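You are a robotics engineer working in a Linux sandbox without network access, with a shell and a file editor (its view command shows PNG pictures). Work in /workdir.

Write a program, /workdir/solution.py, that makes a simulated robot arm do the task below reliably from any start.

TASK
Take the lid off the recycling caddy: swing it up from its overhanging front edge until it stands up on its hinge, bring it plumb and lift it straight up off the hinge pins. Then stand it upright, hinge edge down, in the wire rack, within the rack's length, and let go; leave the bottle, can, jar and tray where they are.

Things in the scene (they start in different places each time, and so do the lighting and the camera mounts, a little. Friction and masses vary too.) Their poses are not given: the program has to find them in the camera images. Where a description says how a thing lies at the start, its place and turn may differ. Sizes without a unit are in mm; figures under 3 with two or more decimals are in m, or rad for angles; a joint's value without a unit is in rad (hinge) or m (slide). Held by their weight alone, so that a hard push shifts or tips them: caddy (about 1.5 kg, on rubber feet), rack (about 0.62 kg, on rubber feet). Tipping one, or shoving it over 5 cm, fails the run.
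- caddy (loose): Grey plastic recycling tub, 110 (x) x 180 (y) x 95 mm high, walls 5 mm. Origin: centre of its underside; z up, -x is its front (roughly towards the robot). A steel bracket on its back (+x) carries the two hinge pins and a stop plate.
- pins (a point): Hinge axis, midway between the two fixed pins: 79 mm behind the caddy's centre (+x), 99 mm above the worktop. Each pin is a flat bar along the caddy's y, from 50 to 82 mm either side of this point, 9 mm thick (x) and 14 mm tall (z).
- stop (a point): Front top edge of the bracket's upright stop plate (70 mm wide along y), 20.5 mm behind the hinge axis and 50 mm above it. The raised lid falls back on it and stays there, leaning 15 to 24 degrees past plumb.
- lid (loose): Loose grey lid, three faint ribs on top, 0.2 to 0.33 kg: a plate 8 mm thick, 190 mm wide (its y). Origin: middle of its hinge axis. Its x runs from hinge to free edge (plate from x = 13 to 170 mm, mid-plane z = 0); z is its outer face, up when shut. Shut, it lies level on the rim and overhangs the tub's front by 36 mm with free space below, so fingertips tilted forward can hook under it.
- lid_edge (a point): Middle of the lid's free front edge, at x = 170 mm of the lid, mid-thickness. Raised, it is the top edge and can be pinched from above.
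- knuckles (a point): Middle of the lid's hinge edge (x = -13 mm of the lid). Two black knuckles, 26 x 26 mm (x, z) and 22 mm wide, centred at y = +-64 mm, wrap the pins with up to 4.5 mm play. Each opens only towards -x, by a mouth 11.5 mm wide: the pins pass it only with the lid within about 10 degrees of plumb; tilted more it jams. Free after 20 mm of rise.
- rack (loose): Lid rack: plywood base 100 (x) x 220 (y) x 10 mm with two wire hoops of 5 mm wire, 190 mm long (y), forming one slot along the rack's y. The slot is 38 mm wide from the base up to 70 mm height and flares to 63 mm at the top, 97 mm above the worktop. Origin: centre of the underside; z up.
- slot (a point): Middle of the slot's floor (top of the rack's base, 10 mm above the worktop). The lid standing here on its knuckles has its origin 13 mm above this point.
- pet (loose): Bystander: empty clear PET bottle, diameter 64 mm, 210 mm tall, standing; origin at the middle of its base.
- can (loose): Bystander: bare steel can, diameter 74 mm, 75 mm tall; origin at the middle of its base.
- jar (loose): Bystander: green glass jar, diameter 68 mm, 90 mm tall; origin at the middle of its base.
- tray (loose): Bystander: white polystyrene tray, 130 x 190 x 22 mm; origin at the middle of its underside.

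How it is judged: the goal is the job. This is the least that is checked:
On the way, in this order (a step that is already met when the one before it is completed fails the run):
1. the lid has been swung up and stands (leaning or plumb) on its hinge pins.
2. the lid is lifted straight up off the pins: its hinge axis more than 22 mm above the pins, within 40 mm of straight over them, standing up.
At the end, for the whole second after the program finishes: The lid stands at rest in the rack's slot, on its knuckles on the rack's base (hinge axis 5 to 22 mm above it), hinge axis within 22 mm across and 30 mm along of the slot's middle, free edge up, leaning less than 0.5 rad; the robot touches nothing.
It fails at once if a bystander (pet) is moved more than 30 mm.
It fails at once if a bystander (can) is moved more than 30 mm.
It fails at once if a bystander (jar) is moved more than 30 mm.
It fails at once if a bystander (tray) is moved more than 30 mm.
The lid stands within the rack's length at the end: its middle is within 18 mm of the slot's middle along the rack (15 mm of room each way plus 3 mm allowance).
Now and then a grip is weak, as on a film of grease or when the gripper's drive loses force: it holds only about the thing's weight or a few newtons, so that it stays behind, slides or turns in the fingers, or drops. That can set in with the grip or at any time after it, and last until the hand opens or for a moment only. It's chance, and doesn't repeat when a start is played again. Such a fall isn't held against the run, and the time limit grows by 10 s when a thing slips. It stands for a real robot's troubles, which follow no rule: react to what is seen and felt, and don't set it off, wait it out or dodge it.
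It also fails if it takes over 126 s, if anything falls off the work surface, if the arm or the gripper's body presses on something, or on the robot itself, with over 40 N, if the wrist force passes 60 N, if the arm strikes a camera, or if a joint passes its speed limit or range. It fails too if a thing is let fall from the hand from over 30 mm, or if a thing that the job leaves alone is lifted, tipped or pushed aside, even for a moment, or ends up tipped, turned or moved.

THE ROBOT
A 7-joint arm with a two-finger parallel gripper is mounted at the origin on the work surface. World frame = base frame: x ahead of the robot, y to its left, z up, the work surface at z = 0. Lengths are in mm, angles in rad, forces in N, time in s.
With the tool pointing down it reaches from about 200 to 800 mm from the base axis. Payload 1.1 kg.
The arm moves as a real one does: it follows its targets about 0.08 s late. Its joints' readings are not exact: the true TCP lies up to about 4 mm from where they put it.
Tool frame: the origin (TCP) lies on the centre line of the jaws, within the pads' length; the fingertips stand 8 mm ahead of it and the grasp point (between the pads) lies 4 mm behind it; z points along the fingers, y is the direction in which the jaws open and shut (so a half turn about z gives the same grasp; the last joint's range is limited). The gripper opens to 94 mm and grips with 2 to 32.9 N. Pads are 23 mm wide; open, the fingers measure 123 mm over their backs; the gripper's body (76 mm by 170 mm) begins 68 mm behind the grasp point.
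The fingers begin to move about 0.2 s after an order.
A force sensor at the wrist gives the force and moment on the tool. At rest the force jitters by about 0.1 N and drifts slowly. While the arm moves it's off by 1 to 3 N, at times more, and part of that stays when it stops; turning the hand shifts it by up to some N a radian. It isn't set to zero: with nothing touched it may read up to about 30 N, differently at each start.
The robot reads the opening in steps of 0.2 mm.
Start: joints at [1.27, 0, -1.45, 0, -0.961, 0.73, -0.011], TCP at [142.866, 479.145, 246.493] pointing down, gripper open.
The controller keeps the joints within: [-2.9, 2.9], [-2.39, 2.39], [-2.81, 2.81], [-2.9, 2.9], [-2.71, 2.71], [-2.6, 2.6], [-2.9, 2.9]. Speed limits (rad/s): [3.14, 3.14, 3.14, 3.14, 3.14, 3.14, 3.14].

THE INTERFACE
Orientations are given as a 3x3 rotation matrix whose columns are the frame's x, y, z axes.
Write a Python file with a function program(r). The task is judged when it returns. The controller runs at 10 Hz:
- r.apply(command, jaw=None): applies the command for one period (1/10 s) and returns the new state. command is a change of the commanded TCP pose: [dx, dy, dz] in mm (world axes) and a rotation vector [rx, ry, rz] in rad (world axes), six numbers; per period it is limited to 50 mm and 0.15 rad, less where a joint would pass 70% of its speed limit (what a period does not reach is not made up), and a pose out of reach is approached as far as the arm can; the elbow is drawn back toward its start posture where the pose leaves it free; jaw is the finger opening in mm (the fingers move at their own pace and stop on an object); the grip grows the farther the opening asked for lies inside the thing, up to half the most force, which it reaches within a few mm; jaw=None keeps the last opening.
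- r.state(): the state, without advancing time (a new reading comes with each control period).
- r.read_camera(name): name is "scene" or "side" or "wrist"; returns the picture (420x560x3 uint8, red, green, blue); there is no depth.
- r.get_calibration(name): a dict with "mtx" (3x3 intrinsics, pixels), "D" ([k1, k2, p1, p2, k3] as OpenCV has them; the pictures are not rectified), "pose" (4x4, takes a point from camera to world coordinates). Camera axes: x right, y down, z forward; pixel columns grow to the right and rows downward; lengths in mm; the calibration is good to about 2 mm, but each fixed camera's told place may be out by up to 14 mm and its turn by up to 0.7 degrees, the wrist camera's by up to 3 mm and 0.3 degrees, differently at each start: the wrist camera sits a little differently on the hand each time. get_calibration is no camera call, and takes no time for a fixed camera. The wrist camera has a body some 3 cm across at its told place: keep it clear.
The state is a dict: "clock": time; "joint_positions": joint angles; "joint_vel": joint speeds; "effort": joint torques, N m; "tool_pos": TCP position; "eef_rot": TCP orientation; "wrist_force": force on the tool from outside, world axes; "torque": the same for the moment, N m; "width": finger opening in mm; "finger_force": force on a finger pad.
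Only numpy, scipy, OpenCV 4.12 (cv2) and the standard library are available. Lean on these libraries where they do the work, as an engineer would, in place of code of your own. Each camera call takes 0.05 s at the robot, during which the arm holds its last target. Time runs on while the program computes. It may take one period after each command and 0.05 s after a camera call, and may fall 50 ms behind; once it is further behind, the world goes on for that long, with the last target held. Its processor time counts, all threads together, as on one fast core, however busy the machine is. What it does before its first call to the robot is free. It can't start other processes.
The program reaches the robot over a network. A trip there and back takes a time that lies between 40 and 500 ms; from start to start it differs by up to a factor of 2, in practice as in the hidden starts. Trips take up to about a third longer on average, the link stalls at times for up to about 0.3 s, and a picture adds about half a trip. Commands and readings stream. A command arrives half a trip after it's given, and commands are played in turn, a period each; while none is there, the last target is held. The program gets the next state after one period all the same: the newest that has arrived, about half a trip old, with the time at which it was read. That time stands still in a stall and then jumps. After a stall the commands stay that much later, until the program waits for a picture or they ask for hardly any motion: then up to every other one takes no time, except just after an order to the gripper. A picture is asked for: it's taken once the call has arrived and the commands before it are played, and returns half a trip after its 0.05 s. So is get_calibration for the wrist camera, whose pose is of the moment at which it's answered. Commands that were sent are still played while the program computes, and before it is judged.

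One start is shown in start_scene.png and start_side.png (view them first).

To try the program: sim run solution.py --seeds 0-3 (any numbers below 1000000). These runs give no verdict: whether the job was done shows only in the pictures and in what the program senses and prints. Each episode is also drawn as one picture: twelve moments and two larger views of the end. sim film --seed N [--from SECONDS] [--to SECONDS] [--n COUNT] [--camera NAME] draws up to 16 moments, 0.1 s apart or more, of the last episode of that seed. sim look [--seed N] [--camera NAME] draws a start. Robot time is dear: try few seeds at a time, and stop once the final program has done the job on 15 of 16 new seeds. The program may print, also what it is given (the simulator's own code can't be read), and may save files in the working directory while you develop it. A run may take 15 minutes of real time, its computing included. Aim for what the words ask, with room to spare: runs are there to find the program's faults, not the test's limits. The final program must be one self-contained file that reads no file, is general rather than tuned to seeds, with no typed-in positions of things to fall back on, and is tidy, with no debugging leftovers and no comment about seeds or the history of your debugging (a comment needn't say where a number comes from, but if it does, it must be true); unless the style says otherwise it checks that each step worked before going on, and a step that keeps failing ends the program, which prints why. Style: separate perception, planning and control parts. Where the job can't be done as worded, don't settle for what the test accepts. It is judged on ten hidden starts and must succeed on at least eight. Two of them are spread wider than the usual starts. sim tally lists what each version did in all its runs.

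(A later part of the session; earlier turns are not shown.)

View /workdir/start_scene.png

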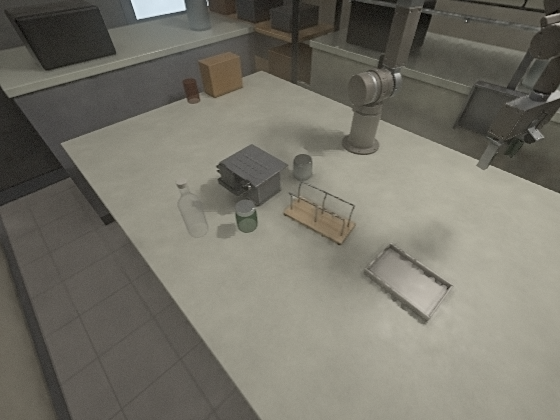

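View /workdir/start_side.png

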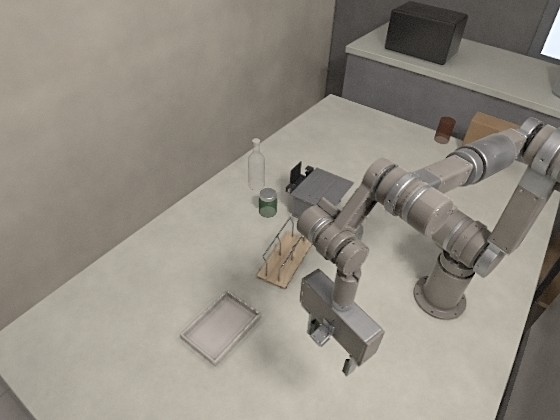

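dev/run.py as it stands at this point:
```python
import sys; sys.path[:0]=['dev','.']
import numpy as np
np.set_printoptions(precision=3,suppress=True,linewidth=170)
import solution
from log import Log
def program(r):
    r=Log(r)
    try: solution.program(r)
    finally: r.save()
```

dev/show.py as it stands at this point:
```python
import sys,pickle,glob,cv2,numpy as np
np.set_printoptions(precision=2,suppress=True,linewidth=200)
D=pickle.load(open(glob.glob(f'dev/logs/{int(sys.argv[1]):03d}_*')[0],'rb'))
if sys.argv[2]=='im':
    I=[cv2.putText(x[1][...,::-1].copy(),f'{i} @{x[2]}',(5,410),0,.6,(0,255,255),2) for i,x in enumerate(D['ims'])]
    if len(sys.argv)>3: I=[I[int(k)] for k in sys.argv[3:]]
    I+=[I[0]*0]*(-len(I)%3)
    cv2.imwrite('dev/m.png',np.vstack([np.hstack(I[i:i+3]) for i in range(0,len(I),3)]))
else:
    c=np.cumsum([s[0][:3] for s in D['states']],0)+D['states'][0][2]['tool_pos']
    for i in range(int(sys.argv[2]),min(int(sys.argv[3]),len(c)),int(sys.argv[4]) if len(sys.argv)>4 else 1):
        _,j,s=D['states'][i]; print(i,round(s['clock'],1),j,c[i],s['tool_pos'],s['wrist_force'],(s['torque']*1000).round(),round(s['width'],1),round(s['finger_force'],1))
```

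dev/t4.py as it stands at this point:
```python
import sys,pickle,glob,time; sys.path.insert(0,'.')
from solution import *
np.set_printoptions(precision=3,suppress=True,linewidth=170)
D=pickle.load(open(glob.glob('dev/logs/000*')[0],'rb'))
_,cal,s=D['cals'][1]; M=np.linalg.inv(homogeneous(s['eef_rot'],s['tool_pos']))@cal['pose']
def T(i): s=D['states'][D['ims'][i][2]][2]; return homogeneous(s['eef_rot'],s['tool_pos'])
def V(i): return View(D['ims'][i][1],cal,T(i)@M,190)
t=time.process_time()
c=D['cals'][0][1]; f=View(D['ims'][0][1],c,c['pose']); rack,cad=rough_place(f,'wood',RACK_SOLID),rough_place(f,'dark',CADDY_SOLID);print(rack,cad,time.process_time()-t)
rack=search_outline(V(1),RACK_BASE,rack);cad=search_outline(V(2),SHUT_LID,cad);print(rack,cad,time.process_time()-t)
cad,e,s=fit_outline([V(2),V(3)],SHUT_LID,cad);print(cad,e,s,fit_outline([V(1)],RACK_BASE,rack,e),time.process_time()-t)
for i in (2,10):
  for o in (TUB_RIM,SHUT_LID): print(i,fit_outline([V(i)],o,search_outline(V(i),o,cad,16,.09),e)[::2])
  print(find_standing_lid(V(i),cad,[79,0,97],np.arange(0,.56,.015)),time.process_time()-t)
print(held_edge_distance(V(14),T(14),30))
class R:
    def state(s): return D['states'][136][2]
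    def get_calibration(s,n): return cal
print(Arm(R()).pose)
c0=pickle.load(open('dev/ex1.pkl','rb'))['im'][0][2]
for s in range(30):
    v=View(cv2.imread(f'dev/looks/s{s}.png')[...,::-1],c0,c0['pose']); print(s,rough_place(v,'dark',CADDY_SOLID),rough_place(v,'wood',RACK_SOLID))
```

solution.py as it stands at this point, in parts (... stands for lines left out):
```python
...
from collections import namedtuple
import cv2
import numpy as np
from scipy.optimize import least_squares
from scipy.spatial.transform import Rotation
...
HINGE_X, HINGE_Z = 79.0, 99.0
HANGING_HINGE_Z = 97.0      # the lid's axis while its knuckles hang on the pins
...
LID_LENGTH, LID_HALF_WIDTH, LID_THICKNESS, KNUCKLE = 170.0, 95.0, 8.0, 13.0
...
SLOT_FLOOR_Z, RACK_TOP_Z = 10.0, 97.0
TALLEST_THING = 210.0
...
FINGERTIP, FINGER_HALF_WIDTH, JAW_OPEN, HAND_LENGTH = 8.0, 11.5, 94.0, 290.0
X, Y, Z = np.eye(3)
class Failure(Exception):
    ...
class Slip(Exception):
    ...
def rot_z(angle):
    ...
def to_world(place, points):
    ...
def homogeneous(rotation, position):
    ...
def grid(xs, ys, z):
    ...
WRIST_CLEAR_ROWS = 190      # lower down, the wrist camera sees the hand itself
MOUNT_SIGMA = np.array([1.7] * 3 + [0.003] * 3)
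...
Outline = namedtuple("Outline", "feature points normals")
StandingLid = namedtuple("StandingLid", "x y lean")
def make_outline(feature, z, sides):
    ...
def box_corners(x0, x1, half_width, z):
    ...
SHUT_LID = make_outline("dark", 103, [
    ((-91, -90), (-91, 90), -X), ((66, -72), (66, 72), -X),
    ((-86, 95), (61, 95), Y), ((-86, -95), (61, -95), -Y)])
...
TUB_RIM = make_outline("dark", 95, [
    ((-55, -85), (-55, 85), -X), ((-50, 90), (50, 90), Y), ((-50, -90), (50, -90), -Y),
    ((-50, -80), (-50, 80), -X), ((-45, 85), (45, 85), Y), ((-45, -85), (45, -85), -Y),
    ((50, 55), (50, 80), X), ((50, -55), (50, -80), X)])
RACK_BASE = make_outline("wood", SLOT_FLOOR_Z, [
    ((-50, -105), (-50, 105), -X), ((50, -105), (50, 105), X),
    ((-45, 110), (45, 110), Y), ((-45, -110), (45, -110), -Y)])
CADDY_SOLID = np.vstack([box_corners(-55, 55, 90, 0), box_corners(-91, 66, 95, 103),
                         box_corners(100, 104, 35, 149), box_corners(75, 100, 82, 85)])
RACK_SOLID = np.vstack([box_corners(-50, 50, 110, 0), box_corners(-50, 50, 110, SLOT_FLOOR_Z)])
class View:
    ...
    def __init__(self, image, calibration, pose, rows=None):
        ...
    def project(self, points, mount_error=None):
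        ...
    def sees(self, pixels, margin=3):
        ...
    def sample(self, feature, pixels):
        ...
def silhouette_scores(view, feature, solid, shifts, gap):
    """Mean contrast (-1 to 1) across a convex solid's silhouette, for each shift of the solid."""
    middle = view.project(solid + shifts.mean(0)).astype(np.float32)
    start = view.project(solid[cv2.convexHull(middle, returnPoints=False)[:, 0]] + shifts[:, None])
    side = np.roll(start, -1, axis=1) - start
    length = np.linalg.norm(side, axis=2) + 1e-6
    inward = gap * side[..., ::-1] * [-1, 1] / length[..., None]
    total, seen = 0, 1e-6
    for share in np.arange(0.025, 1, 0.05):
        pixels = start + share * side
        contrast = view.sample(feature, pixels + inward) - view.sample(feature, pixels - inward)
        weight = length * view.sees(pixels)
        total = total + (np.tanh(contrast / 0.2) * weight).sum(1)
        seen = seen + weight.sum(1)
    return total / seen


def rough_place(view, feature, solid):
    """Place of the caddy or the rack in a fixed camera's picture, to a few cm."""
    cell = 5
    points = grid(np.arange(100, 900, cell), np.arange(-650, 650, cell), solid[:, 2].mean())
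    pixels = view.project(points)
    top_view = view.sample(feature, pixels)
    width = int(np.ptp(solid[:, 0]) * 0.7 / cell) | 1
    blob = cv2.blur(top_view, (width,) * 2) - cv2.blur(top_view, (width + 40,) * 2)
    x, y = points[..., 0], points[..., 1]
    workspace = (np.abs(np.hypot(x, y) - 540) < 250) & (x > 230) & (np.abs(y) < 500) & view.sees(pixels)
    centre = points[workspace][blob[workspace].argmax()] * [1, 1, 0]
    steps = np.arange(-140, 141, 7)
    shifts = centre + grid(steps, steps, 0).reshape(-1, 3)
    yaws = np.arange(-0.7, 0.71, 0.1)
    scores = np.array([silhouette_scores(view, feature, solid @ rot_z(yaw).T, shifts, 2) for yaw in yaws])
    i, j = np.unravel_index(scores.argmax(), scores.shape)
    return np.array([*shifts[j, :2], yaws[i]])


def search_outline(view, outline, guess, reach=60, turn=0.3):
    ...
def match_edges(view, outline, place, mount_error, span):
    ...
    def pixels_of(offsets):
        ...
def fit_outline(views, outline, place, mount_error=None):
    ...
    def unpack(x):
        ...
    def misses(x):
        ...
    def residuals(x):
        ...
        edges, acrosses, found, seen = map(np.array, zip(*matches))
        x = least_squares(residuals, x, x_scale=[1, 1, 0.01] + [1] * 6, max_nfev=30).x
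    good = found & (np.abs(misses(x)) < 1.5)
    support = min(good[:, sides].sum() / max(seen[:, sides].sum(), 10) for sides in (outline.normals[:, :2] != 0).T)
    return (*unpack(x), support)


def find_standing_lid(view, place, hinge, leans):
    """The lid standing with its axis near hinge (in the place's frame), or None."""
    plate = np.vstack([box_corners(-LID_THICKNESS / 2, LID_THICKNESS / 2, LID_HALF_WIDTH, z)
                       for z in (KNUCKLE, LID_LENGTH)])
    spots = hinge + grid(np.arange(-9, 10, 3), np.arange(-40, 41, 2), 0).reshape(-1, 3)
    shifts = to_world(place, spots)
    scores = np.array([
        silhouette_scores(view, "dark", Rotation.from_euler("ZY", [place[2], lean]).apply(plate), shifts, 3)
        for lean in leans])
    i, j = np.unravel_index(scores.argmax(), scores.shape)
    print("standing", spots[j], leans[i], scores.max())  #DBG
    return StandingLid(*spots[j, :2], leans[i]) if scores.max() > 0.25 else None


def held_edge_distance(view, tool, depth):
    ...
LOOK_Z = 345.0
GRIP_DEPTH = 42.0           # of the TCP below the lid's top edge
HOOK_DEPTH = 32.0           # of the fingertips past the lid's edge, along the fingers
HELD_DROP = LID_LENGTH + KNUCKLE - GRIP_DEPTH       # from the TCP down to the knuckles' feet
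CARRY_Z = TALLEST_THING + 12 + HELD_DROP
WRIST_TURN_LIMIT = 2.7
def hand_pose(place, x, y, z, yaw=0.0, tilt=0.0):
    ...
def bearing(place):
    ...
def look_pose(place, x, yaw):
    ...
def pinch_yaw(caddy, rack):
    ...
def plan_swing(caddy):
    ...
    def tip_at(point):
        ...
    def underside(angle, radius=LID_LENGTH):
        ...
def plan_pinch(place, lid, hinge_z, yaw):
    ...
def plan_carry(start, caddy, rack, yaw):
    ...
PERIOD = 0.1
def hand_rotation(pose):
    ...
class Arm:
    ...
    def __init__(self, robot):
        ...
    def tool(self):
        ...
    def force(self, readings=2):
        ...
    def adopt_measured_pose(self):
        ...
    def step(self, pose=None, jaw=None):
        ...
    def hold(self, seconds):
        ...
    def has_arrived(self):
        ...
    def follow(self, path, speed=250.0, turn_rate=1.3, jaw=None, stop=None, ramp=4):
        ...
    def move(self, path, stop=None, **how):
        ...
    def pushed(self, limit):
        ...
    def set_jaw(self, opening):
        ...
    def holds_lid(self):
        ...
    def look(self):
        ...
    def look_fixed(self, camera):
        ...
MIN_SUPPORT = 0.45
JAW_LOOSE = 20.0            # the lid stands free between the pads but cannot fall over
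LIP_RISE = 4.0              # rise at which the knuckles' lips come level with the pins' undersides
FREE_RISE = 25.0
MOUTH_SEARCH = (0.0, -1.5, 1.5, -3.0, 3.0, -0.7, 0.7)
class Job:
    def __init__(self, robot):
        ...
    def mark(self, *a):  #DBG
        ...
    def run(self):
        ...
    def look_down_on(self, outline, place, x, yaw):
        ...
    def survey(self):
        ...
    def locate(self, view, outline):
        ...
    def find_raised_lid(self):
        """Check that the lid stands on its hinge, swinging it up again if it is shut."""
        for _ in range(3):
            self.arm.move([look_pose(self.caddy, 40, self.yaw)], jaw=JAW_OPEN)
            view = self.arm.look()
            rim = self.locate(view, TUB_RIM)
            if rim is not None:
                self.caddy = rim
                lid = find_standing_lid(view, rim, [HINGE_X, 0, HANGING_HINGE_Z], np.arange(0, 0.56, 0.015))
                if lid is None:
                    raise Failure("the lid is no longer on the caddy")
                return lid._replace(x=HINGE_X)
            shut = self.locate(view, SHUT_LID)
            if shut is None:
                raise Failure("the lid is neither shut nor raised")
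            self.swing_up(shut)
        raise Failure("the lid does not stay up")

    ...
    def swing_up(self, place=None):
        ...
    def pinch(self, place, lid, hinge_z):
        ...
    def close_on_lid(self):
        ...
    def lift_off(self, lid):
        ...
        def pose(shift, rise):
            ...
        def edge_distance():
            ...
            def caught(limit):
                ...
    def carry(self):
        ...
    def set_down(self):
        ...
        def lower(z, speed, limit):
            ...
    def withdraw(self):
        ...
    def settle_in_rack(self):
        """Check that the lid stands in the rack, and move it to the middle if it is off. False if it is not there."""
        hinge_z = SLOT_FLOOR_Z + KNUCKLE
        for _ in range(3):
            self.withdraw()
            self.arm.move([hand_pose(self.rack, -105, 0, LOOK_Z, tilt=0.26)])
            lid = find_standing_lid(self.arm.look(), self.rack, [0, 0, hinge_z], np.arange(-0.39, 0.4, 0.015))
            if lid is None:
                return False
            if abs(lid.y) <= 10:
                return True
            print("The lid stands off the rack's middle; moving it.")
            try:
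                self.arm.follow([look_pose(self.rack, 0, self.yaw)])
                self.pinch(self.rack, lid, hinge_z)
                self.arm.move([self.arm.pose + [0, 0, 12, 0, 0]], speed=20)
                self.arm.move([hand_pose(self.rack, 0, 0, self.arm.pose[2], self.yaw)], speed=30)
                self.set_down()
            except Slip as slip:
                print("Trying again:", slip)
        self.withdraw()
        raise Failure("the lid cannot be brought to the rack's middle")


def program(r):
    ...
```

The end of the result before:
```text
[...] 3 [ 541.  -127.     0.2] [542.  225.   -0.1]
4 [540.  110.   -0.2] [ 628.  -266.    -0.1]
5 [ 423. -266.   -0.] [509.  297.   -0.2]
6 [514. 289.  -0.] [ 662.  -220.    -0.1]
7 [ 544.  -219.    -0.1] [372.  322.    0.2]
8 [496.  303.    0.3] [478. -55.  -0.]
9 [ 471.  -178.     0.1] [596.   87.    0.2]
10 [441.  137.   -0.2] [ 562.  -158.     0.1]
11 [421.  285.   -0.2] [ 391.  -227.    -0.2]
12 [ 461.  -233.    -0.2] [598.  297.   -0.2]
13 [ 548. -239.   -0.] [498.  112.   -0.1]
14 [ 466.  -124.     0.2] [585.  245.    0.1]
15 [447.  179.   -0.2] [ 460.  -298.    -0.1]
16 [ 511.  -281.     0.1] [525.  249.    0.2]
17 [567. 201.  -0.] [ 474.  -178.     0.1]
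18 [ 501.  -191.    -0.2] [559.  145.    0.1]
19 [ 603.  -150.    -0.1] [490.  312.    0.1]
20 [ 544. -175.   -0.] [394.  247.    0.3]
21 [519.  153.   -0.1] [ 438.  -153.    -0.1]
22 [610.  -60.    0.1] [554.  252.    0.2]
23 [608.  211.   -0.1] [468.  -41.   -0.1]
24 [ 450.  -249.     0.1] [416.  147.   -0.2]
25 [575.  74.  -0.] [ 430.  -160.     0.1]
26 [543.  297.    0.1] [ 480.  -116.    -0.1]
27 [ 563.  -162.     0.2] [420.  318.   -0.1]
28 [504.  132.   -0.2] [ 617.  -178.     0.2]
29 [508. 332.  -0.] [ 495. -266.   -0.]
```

```bash
cd /workdir; python3 - <<'E'
s=open('solution.py').read()
s=s.replace('''"""Mean contrast (-1 to 1) across a convex solid's silhouette, for each shift of the solid."""''','''"""For each shift of a convex solid: the pixels of its silhouette that lie on an edge, and those in view."""''')
s=s.replace("weight = length * view.sees(pixels)","weight = 0.05 * length * view.sees(pixels)").replace("    return total / seen\n","    return total, seen\n")
s=s.replace("scores = np.array([silhouette_scores(view, feature, solid @ rot_z(yaw).T, shifts, 2) for yaw in yaws])","scores = np.array([np.divide(*silhouette_scores(view, feature, solid @ rot_z(yaw).T, shifts, 2)) for yaw in yaws])")
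s=s.replace("shifts, 3)\n","shifts, 3)[0]\n")
s=s.replace("def find_standing_lid(view, place, hinge, leans):","def find_standing_lid(view, place, hinge, room, leans):").replace("near hinge (in the place's frame), or None","within room (x, y) of hinge, in the place's frame, or None")
s=s.replace("grid(np.arange(-9, 10, 3), np.arange(-40, 41, 2), 0)","grid(*(np.arange(-r, r + 1, 2) for r in room), 0)")
s=s.replace("HANGING_HINGE_Z], np.arange(0, 0.56, 0.015))","HANGING_HINGE_Z], (4, 8), np.arange(0.15, 0.5, 0.015))").replace("[0, 0, hinge_z], np.arange","[0, 0, hinge_z], (6, 40), np.arange")
s=s.replace("scores.max() > 0.25","scores.max() > 120").replace("look_pose(self.caddy, 40, self.yaw)","look_pose(self.caddy, 0, self.yaw)")
open('solution.py','w').write(s)
E
sed -i 's/\[79,0,97\],np.arange(0,.56/[79,0,97],(4,8),np.arange(0.15,.5/' dev/t4.py; python3 dev/t4.py | grep -i standing; sim run dev/run.py --seeds 0
```

```text
standing [79. -8. 97.] 0.35999999999999976 16.583427456902065
standing [83. -2. 97.] 0.32999999999999985 236.01822704203238
StandingLid(x=np.float64(83.0), y=np.float64(-2.0), lean=np.float64(0.32999999999999985)) 2.250210272
seed 0: ran (29.41 s, 0.41 s of it while the program computed)
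  peaks (forces smoothed over 0.04 s; joint_speed as a share of its limit): {'wrist_N': 2.78, 'joint_speed': 0.4}
  printed:
    6.7 50 search [ 552.  -218.     0.1] [ 561.551 -213.022    0.1  ]
    9.8 74 search [527.  124.   -0.1] [531.34  125.079  -0.22 ]
    14.1 111 survey [531.809 127.519  -0.215] [ 563.94  -212.584    0.097] [-0.1   -0.305 -2.229  0.001 -0.    -0.   ] 1.0 0.7903225806451613
    16.7 137 hook [ 0.833 -0.502 -2.348 -0.648 -0.877  0.165  1.311]
    23.4 204 swung
    27.7 238 locate [0.3   6.217 0.002] 0.23076923076923078
    27.7 238 locate [-9.981 14.853  0.02 ] 0.40350877192982454
    Stopped: the lid is neither shut nor raised
    log 001_7dd4
seed 0 drawn, picture: /workdir/pics/film_3_0.png
1 run
```

```bash
cd /workdir; python3 dev/show.py 1 im 3 4
```

View /workdir/dev/m.png

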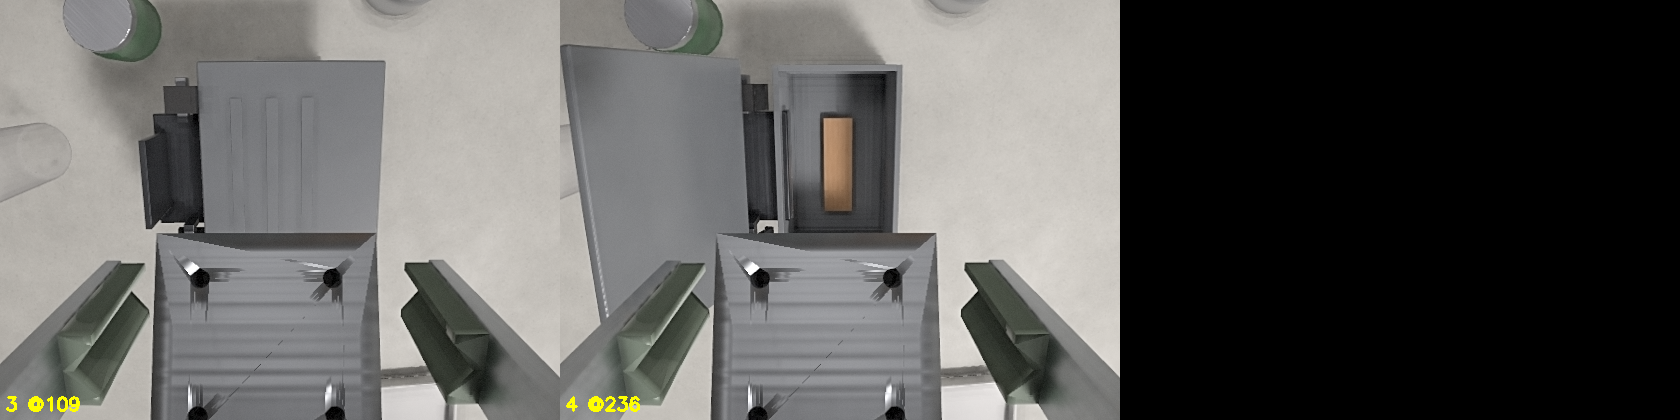

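```bash
cd /workdir; python3 - <<'E'
s=open('solution.py').read()
a=s.index("            rim = self.locate(view, TUB_RIM)"); b=s.index("            shut = self.locate")
s=s[:a]+'''            self.mark("rim", (fit_outline([view], TUB_RIM, self.caddy, self.mount_error)[0] - self.caddy))  #DBG
            lid = find_standing_lid(view, self.caddy, [HINGE_X, 0, HANGING_HINGE_Z], (4, 6), np.arange(0.15, 0.5, 0.015))
            if lid is not None:
                return lid._replace(x=HINGE_X, y=0)
'''+s[b:]
s=s.replace("look_pose(self.caddy, 0, self.yaw)","look_pose(self.caddy, 30, self.yaw)")
open('solution.py','w').write(s)
E
sim run dev/run.py --seeds 0-1
```

```text
seed 0: ran (61.35 s, 0.29 s of it while the program computed)
  peaks (forces smoothed over 0.04 s; joint_speed as a share of its limit): {'wrist_N': 12.68, 'joint_speed': 0.47}
  printed:
    6.7 50 search [ 552.  -218.     0.1] [ 561.551 -213.022    0.1  ]
    9.7 74 search [527.  124.   -0.1] [531.34  125.079  -0.22 ]
    14.1 111 survey [531.808 127.516  -0.215] [ 563.978 -212.571    0.097] [-0.106 -0.31  -2.227  0.001 -0.    -0.   ] 1.0 0.8387096774193549
    16.7 137 hook [ 0.833 -0.502 -2.348 -0.648 -0.877  0.165  1.311]
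    23.4 204 swung
    27.7 239 rim [-0.471  3.136  0.001]
    standing [83. -6. 97.] 0.31499999999999984 142.35868465339547
    35.5 317 grip 7.839 16.45050287246704
    36.9 324 hang 2.2235226778456187 115.17227130711356 [  -0.549    0.304 -127.523]
    42.1 369 free 2.842170943040401e-14 3.1543753642274766
    45.5 403 over rack
    52.8 476 down 2.3128850027437693 -1.5
    standing [-6.  2. 23.] -0.20999999999999985 289.21946882439147
    The lid stands in the rack.
    log 003_7dd4
seed 1: ran (60.78 s, 0.22 s of it while the program computed)
  peaks (forces smoothed over 0.04 s; joint_speed as a share of its limit): {'wrist_N': 9.99, 'joint_speed': 0.71}
  printed:
    4.5 31 search [420. 227.  -0.] [409.885 223.302  -0.03 ]
    7.9 59 search [ 593.  -153.     0.2] [ 575.015 -175.012    0.2  ]
    12.3 97 survey [ 575.513 -171.434    0.198] [410.692 221.134  -0.038] [ 1.061  0.048 -2.364  0.     0.001  0.   ] 0.94 0.8709677419354839
    not arrived [-3.345 -1.771 -4.304] [-0.803 -0.316 -2.188  0.617 -0.779  0.203 -1.234]
    17.2 146 hook [-0.843 -0.304 -2.199  0.665 -0.78   0.216 -1.34 ]
    23.9 213 swung
    27.9 248 rim [-0.96  -0.501 -0.003]
    standing [81.  0. 97.] 0.31499999999999984 245.78699862619172
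    34.6 315 grip 7.839 16.43193930387497
    36.3 326 hang 2.967219098173578 132.82373960421774 [  -0.446   -0.66  -128.593]
    41.4 371 free -2.108313327051121 3.1422181869908754
    45.1 408 over rack
    52.7 484 down -0.334356872076512 -2.686046511627893
    standing [-4.  4. 23.] 0.04500000000000037 290.5429811719975
    The lid stands in the rack.
    log 002_7dd4
seed 0 drawn, picture: /workdir/pics/film_5_0.png
seed 1 drawn, picture: /workdir/pics/film_5_1.png
2 run
```

View /workdir/pics/film_5_0.png

```bash
cd /workdir; python3 dev/show.py 3 im 4 5 6 7; cp dev/m.png dev/a.png; python3 dev/show.py 2 im 4 5 6 7;  python3 -c "
import cv2,numpy as np
a,b=cv2.imread('dev/a.png'),cv2.imread('dev/m.png')
f=lambda a:np.hstack([a[:420],a[420:,:560]])
cv2.imwrite('dev/m.png',np.vstack([f(a),f(b)]))"; python3 dev/show.py 3 315 372 2;python3 dev/show.py 3 372 500 3; python3 dev/show.py 2 95 150 2
```

View /workdir/dev/m.png

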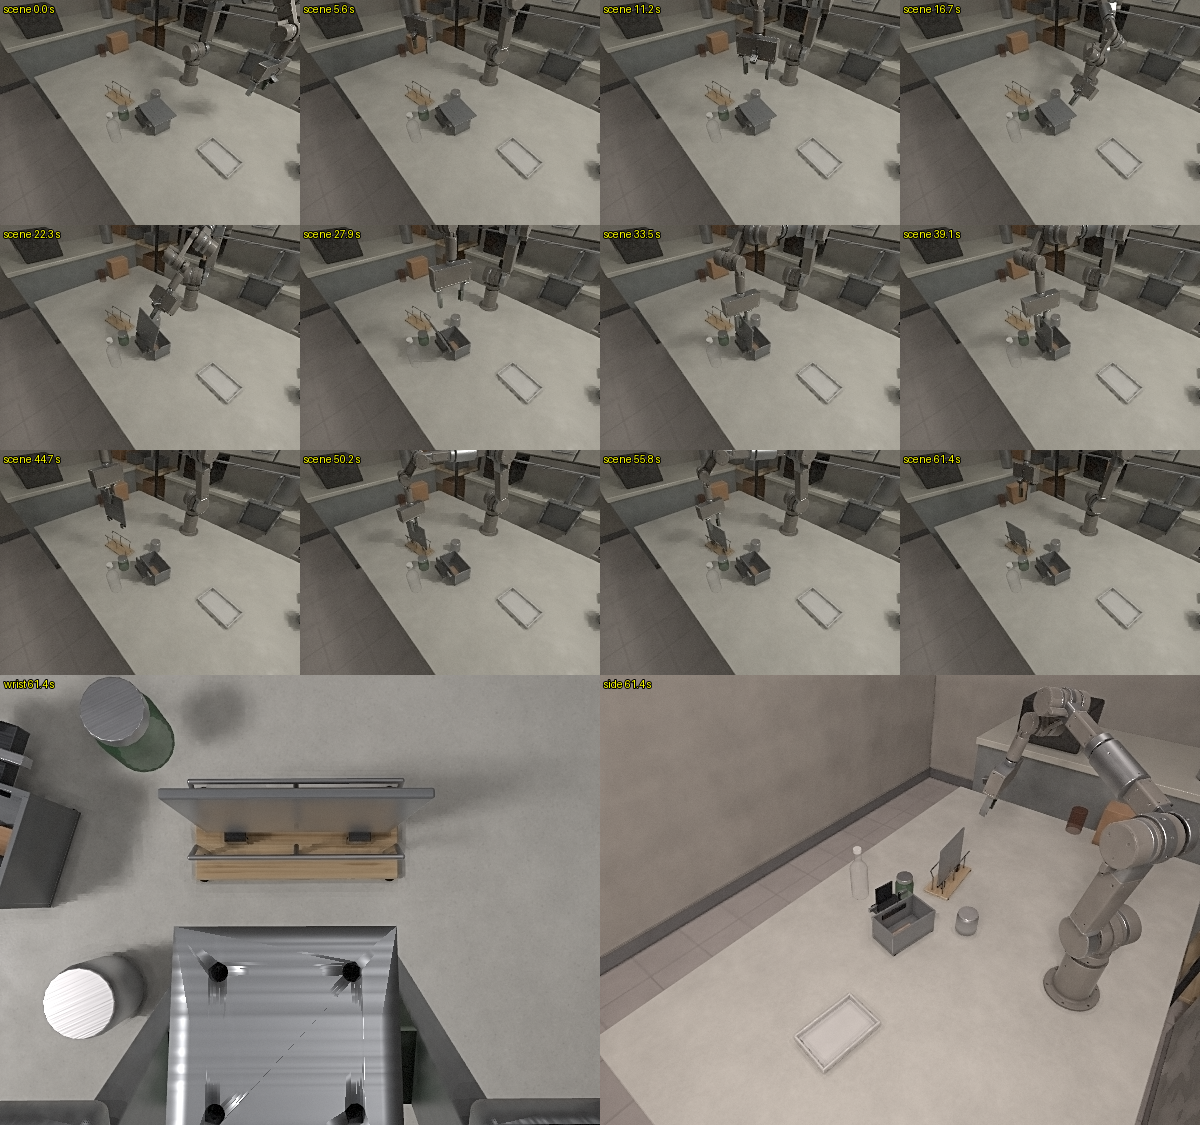

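```text
315 35.5 0 [608.99 110.67 224.99] [609.26 110.99 225.28] [  3.13   2.09 -11.55] [ -16. -250.  -39.] 7.8 16.5
317 35.7 None [608.99 110.67 226.33] [609.25 110.99 225.28] [  2.89   2.09 -11.54] [  -5. -218.  -45.] 8.0 7.0
319 35.9 None [608.99 110.67 226.99] [609.25 110.99 225.28] [  2.91   2.13 -11.48] [   6. -209.  -35.] 8.0 6.9
321 36.8 None [608.99 110.67 226.99] [608.81 111.29 227.31] [  3.15   2.62 -13.24] [  69. -280.  -42.] 7.8 16.5
323 37.0 None [608.99 110.67 227.23] [608.85 111.3  227.65] [  3.04   2.64 -14.28] [  64. -206.  -45.] 7.8 16.5
325 37.2 None [608.99 110.67 227.71] [608.87 111.3  227.68] [  2.97   2.43 -14.44] [  47. -204.  -29.] 7.8 16.4
327 37.4 None [608.99 110.67 228.18] [608.92 111.31 227.75] [  3.03   2.55 -14.38] [  56. -201.  -39.] 7.8 16.4
329 37.6 None [608.99 110.67 228.66] [609.17 111.35 228.26] [  3.04   2.52 -14.6 ] [  43. -237.  -47.] 7.8 16.4
331 37.8 None [608.99 110.67 229.14] [609.19 111.36 228.72] [  2.87   2.46 -14.39] [  34. -213.  -37.] 7.8 16.4
333 38.0 None [608.99 110.67 229.61] [609.3  111.38 229.19] [  3.01   2.48 -14.38] [  50. -204.  -25.] 7.8 16.4
335 38.2 None [608.99 110.67 230.09] [609.4  111.39 229.66] [  2.99   2.28 -14.19] [  42. -206.  -40.] 7.8 16.4
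337 38.4 None [608.99 110.67 230.57] [609.25 111.37 230.06] [  2.96   2.2  -14.27] [  46. -209.  -20.] 7.8 16.4
339 38.6 None [608.99 110.67 231.04] [609.16 111.35 230.49] [  2.96   2.47 -14.46] [  34. -222.  -31.] 7.8 16.4
341 38.8 None [608.99 110.67 231.52] [609.26 111.37 230.95] [  3.15   2.48 -14.4 ] [  57. -221.  -41.] 7.8 16.4
343 39.0 None [608.99 110.67 231.99] [608.93 111.31 231.3 ] [  2.98   2.66 -14.44] [  49. -195.  -36.] 7.8 16.4
345 39.2 None [608.99 110.67 232.78] [609.06 111.34 231.78] [  2.87   2.73 -14.55] [  63. -209.  -30.] 7.8 16.4
347 39.4 None [608.99 110.67 234.36] [609.14 111.35 232.24] [  2.97   2.58 -14.35] [  61. -210.  -42.] 7.8 16.4
349 39.6 None [608.99 110.67 236.26] [609.22 111.36 232.82] [  3.14   2.86 -14.36] [  63. -233.  -39.] 7.8 16.4
351 39.8 None [608.99 110.67 238.15] [609.   111.33 233.94] [  2.75   2.68 -14.47] [  48. -223.  -44.] 7.8 16.4
353 40.0 None [608.99 110.67 240.05] [609.07 111.34 235.69] [  3.04   2.84 -14.47] [  62. -208.  -31.] 7.8 16.4
355 40.2 None [608.99 110.67 241.94] [609.08 111.34 237.46] [  3.02   2.71 -14.4 ] [  48. -205.  -38.] 7.8 16.4
357 40.4 None [608.99 110.67 243.84] [609.08 111.34 239.15] [  2.75   2.66 -14.43] [  52. -209.  -47.] 7.8 16.4
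359 40.6 None [608.99 110.67 245.73] [609.08 111.34 241.  ] [  2.98   2.96 -14.44] [  55. -209.  -45.] 7.8 16.4
361 40.8 None [608.99 110.67 247.63] [609.16 110.91 242.8 ] [  2.85   2.57 -14.43] [  50. -199.  -30.] 7.8 16.4
363 41.0 None [608.99 110.67 249.2 ] [609.2  110.91 245.73] [  2.67   2.6  -14.35] [  43. -190.  -35.] 7.8 16.4
365 41.2 None [608.99 110.67 249.99] [609.18 110.9  247.83] [  2.93   2.66 -14.46] [  54. -205.  -35.] 7.8 16.4
367 42.1 None [608.99 110.67 249.99] [609.17 110.9  250.85] [  3.01   2.93 -14.46] [  62. -209.  -34.] 7.8 16.4
369 42.3 None [608.99 110.67 263.57] [609.18 110.9  250.85] [  3.     2.79 -14.49] [  69. -212.  -34.] 7.8 16.4
371 42.5 None [604.1  111.74 290.1 ] [609.18 110.91 250.86] [  2.96   2.79 -14.47] [  57. -206.  -37.] 7.8 16.4
372 42.6 None [593.92 113.96 306.32] [608.79 110.84 251.82] [  2.5    2.36 -15.09] [  56. -228.  -34.] 7.8 16.4
375 42.9 None [550.14 117.47 354.16] [608.42 110.77 278.98] [  3.7    2.79 -14.92] [  66. -290.  -33.] 7.8 16.4
378 43.2 None [546.03  58.23 362.99] [576.92 116.39 332.6 ] [  3.67   3.46 -14.46] [  56. -213.  -26.] 7.8 16.4
381 43.5 None [550.87 -14.94 362.99] [544.84 104.62 368.72] [  2.74   3.47 -14.26] [ 171. -112.  -39.] 7.8 16.4
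384 43.8 None [555.72 -88.1  362.99] [547.88  33.74 368.04] [  3.5    2.21 -13.88] [  61. -226.  -42.] 7.8 16.5
387 44.1 None [ 560.57 -161.26  362.99] [548.58 -39.05 367.66] [  3.04   1.95 -14.61] [  64. -189.  -32.] 7.8 16.4
390 44.4 None [ 563.92 -211.73  341.61] [ 554.3  -111.63  367.88] [  2.51   2.78 -14.89] [  81. -226.  -34.] 7.8 16.4
393 44.7 None [ 563.97 -212.58  293.57] [ 560.4  -183.03  366.48] [  4.61   1.57 -13.52] [  -8. -297.  -35.] 7.8 16.4
396 45.0 None [ 563.97 -212.58  279.99] [ 563.99 -209.34  323.58] [  3.93   2.42 -15.54] [  77. -222.  -31.] 7.8 16.4
399 45.3 None [ 563.97 -212.58  279.99] [ 564.33 -210.15  285.54] [  3.54   2.84 -14.51] [  80. -232.  -31.] 7.8 16.5
402 45.6 None [ 563.97 -212.58  279.99] [ 564.06 -212.21  281.23] [  3.37   2.36 -14.22] [  80. -218.  -24.] 7.8 16.4
405 45.9 None [ 563.97 -212.58  272.78] [ 564.14 -212.46  281.24] [  3.58   2.55 -14.35] [  96. -224.  -29.] 7.8 16.4
408 46.2 None [ 563.97 -212.58  258.34] [ 564.54 -212.13  280.51] [  3.62   2.41 -13.89] [  72. -238.  -33.] 7.8 16.4
411 46.5 None [ 563.97 -212.58  243.9 ] [ 564.13 -211.97  267.12] [  4.14   2.93 -14.95] [  78. -223.  -26.] 7.8 16.4
414 46.8 None [ 563.97 -212.58  229.46] [ 564.18 -211.99  252.86] [  3.39   2.73 -13.96] [  77. -242.  -28.] 7.8 16.5
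417 47.1 None [ 563.97 -212.58  215.03] [ 564.22 -212.    239.29] [  3.28   2.56 -14.26] [  93. -220.  -32.] 7.8 16.4
420 47.4 None [ 563.97 -212.58  202.99] [ 564.3  -212.04  226.39] [  3.92   2.39 -14.17] [  79. -220.  -31.] 7.8 16.4
423 47.7 None [ 563.97 -212.58  199.36] [ 564.33 -212.05  212.08] [  3.59   2.36 -14.54] [  62. -227.  -30.] 7.8 16.5
426 48.0 None [ 563.97 -212.58  195.01] [ 564.17 -211.99  202.59] [  4.     2.7  -14.21] [  80. -235.  -26.] 7.8 16.4
429 48.3 None [ 563.97 -212.58  190.66] [ 564.23 -212.01  198.43] [  3.41   2.53 -14.12] [  81. -227.  -27.] 7.8 16.4
432 48.6 None [ 563.97 -212.58  186.3 ] [ 564.21 -212.    194.  ] [  3.42   2.56 -14.11] [  77. -233.  -28.] 7.8 16.4
435 48.9 None [ 563.97 -212.58  181.95] [ 564.21 -212.    189.64] [  3.84   2.53 -14.12] [  95. -246.  -35.] 7.8 16.4
438 49.2 None [ 563.97 -212.58  177.59] [ 564.21 -212.    185.28] [  3.28   2.8  -14.05] [  94. -225.  -24.] 7.8 16.4
441 49.5 None [ 563.97 -212.58  173.24] [ 564.2  -212.    180.92] [  3.78   2.44 -14.35] [  83. -238.  -30.] 7.8 16.4
444 49.8 None [ 563.97 -212.58  168.88] [ 564.2  -212.    176.57] [  3.54   2.3  -14.17] [  70. -236.  -34.] 7.8 16.4
447 50.1 None [ 563.97 -212.58  164.53] [ 564.2  -212.    172.22] [  3.89   2.71 -14.42] [  81. -243.  -38.] 7.8 16.4
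450 50.4 None [ 563.97 -212.58  160.17] [ 564.05 -212.42  167.99] [  3.79   2.47 -14.33] [  88. -241.  -29.] 7.8 16.4
453 50.7 None [ 563.97 -212.58  157.73] [ 564.05 -212.42  163.63] [  3.66   2.82 -14.4 ] [  85. -253.  -23.] 7.8 16.4
456 51.0 None [ 563.97 -212.58  156.61] [ 564.01 -212.4   159.48] [  3.5    2.62 -14.43] [  88. -246.  -33.] 7.8 16.4
459 51.3 None [ 563.97 -212.58  155.42] [ 564.03 -212.41  158.22] [  3.61   2.58 -14.19] [  81. -239.  -45.] 7.8 16.4
462 51.6 None [ 563.97 -212.58  154.24] [ 563.99 -212.39  156.96] [  3.62   2.81 -14.46] [  79. -238.  -26.] 7.8 16.4
465 51.9 None [ 563.97 -212.58  153.05] [ 564.09 -212.43  155.79] [  3.74   2.49 -14.41] [  82. -243.  -29.] 7.8 16.5
468 52.2 None [ 563.97 -212.58  151.87] [ 563.95 -212.38  154.58] [  3.7    2.37 -14.58] [  82. -241.  -28.] 7.8 16.4
471 52.5 None [ 563.97 -212.58  150.68] [ 564.14 -212.45  153.45] [  3.65   2.25 -14.5 ] [  76. -239.  -22.] 7.8 16.4
474 52.8 None [ 563.97 -212.58  149.49] [ 564.32 -212.52  153.31] [ 2.66  2.99 -8.29] [192.  13. -29.] 7.8 16.5
477 53.1 None [ 563.97 -212.58  153.31] [ 564.49 -212.54  153.29] [ 1.75  4.43 -3.45] [446. 299. -36.] 7.8 16.5
480 53.4 20.0 [ 563.97 -212.58  153.31] [ 564.54 -212.55  153.26] [1.34 4.78 0.47] [526. 393. -37.] 7.8 16.5
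483 53.7 20.0 [ 563.97 -212.58  153.31] [ 564.54 -212.55  153.26] [1.28 4.78 0.58] [548. 382. -39.] 7.8 16.5
486 54.0 20.0 [ 563.97 -212.58  153.31] [ 564.51 -212.6   152.76] [  3.64   2.34 -11.94] [  73. -231.  -16.] 19.5 0.0
489 54.3 45 [ 563.97 -212.58  153.31] [ 564.16 -212.46  152.78] [  3.77   2.27 -11.31] [  98. -248.  -33.] 19.9 0.0
492 54.6 45 [ 563.97 -212.58  153.31] [ 563.46 -212.19  152.65] [  3.61   2.5  -11.61] [  73. -227.  -29.] 20.1 0.0
495 54.9 45 [ 563.97 -212.58  153.31] [ 563.81 -211.84  153.41] [  3.56   2.61 -11.5 ] [  66. -241.  -35.] 44.6 0.0
498 55.2 None [ 563.97 -212.58  171.17] [ 564.16 -211.97  153.87] [  3.47   2.65 -11.66] [  88. -228.  -39.] 45.0 0.0
95 12.3 None [ 575.01 -175.01  345.  ] [ 575.19 -174.63  345.77] [-1.1  -4.73 -2.98] [-61.  28.  20.] 94.1 0.0
97 12.5 0 [ 566.74 -176.46  334.87] [ 575.19 -174.64  345.77] [-1.16 -4.92 -3.04] [-54.   8.  14.] 94.1 0.0
99 12.7 0 [ 550.19 -179.37  314.62] [ 575.29 -174.99  345.52] [-0.91 -4.56 -2.26] [-28. -14.  10.] 94.1 0.0
101 12.9 0 [ 530.33 -182.85  290.31] [ 566.16 -181.94  335.91] [-1.12 -4.84 -2.84] [-50.   4.  23.] 88.4 0.0
103 13.1 0 [ 510.47 -186.33  266.  ] [ 550.26 -184.98  316.65] [-1.49 -4.59 -2.98] [ 1. 24. 38.] 50.0 0.0
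105 13.3 0 [ 490.61 -189.82  241.7 ] [ 530.19 -187.42  293.01] [-0.94 -5.03 -3.49] [-10.  78.  44.] 9.4 0.0
107 13.5 0 [ 470.75 -193.3   217.39] [ 508.97 -187.65  268.3 ] [-1.77 -6.29 -3.06] [ 29. 141.  61.] 0.4 0.0
109 13.7 0 [ 450.89 -196.78  193.08] [ 489.25 -189.26  243.56] [-0.62 -6.07 -3.08] [  9. 174.  70.] 0.4 0.0
111 13.9 0 [ 444.48 -197.79  158.52] [ 469.49 -190.67  218.93] [-1.18 -6.21 -4.5 ] [-48. 250.  73.] 0.4 0.0
113 14.1 0 [ 451.88 -196.29  120.01] [ 454.12 -194.51  198.08] [-1.3  -6.9  -3.04] [-92. 280.  51.] 0.4 0.0
115 14.3 0 [ 455.9  -195.48  100.5 ] [ 446.06 -196.52  167.96] [-2.17 -7.45 -2.52] [-146.  348.   84.] 0.4 0.0
117 14.5 None [ 455.9  -195.48  100.5 ] [ 451.05 -198.81  128.69] [-1.32 -6.2  -4.55] [-152.  339.   64.] 0.4 0.0
119 14.7 None [ 455.9  -195.48  100.5 ] [ 457.28 -195.83  106.53] [-0.63 -6.87 -4.31] [-160.  333.   72.] 0.4 0.0
121 14.9 None [ 455.9  -195.48  100.5 ] [ 458.5  -194.29  104.64] [-0.94 -6.77 -3.57] [-145.  307.   76.] 0.4 0.0
123 15.1 None [ 455.9  -195.48  100.5 ] [ 458.91 -194.17  104.81] [-0.95 -6.73 -3.75] [-152.  317.   71.] 0.4 0.0
125 15.3 None [ 455.9  -195.48  100.5 ] [ 458.98 -194.25  104.39] [-1.04 -6.72 -3.99] [-166.  306.   75.] 0.4 0.0
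127 15.5 None [ 455.9  -195.48  100.5 ] [ 459.03 -194.38  104.04] [-1.04 -6.9  -3.74] [-155.  313.   76.] 0.4 0.0
129 15.7 None [ 455.9  -195.48  100.5 ] [ 458.71 -193.61  103.74] [-1.15 -6.81 -3.92] [-165.  305.   74.] 0.4 0.0
131 15.8 None [ 455.9  -195.48  100.5 ] [ 458.54 -193.21  103.54] [-1.19 -6.77 -3.78] [-152.  301.   81.] 0.4 0.0
133 16.1 None [ 455.9  -195.48  100.5 ] [ 458.97 -193.53  104.3 ] [-1.31 -7.16 -3.97] [-172.  300.   85.] 0.4 0.0
135 16.3 None [ 455.9  -195.48  100.5 ] [ 459.25 -193.71  104.8 ] [-1.26 -6.98 -3.7 ] [-149.  314.   80.] 0.4 0.0
137 16.5 0 [ 454.23 -196.37   98.35] [ 459.3  -193.7   104.86] [-1.33 -7.04 -3.79] [-147.  311.   74.] 0.4 0.0
139 16.7 0 [ 452.56 -197.26   96.2 ] [ 459.51 -193.56  105.02] [-1.55 -7.06 -3.89] [-152.  330.   65.] 0.4 0.0
141 16.9 None [ 452.56 -197.26   96.2 ] [ 461.72 -195.33  107.78] [-0.66 -6.85 -3.67] [-174.  274.   57.] 0.4 0.0
143 17.1 None [ 452.56 -197.26   96.2 ] [ 457.31 -195.94  102.32] [-1.18 -6.99 -3.86] [-172.  327.   78.] 0.4 0.0
145 17.3 None [ 453.59 -197.05   95.03] [ 456.21 -196.43  101.03] [-1.08 -6.75 -3.72] [-176.  323.   70.] 0.4 0.0
147 17.5 None [ 457.43 -196.28   90.63] [ 456.12 -196.33  100.89] [-0.79 -6.96 -3.59] [-169.  314.   61.] 0.4 0.0
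149 17.7 None [ 463.33 -195.09   83.88] [ 455.73 -195.6    99.39] [-1.42 -6.69 -4.02] [-166.  327.   88.] 0.4 0.0
```

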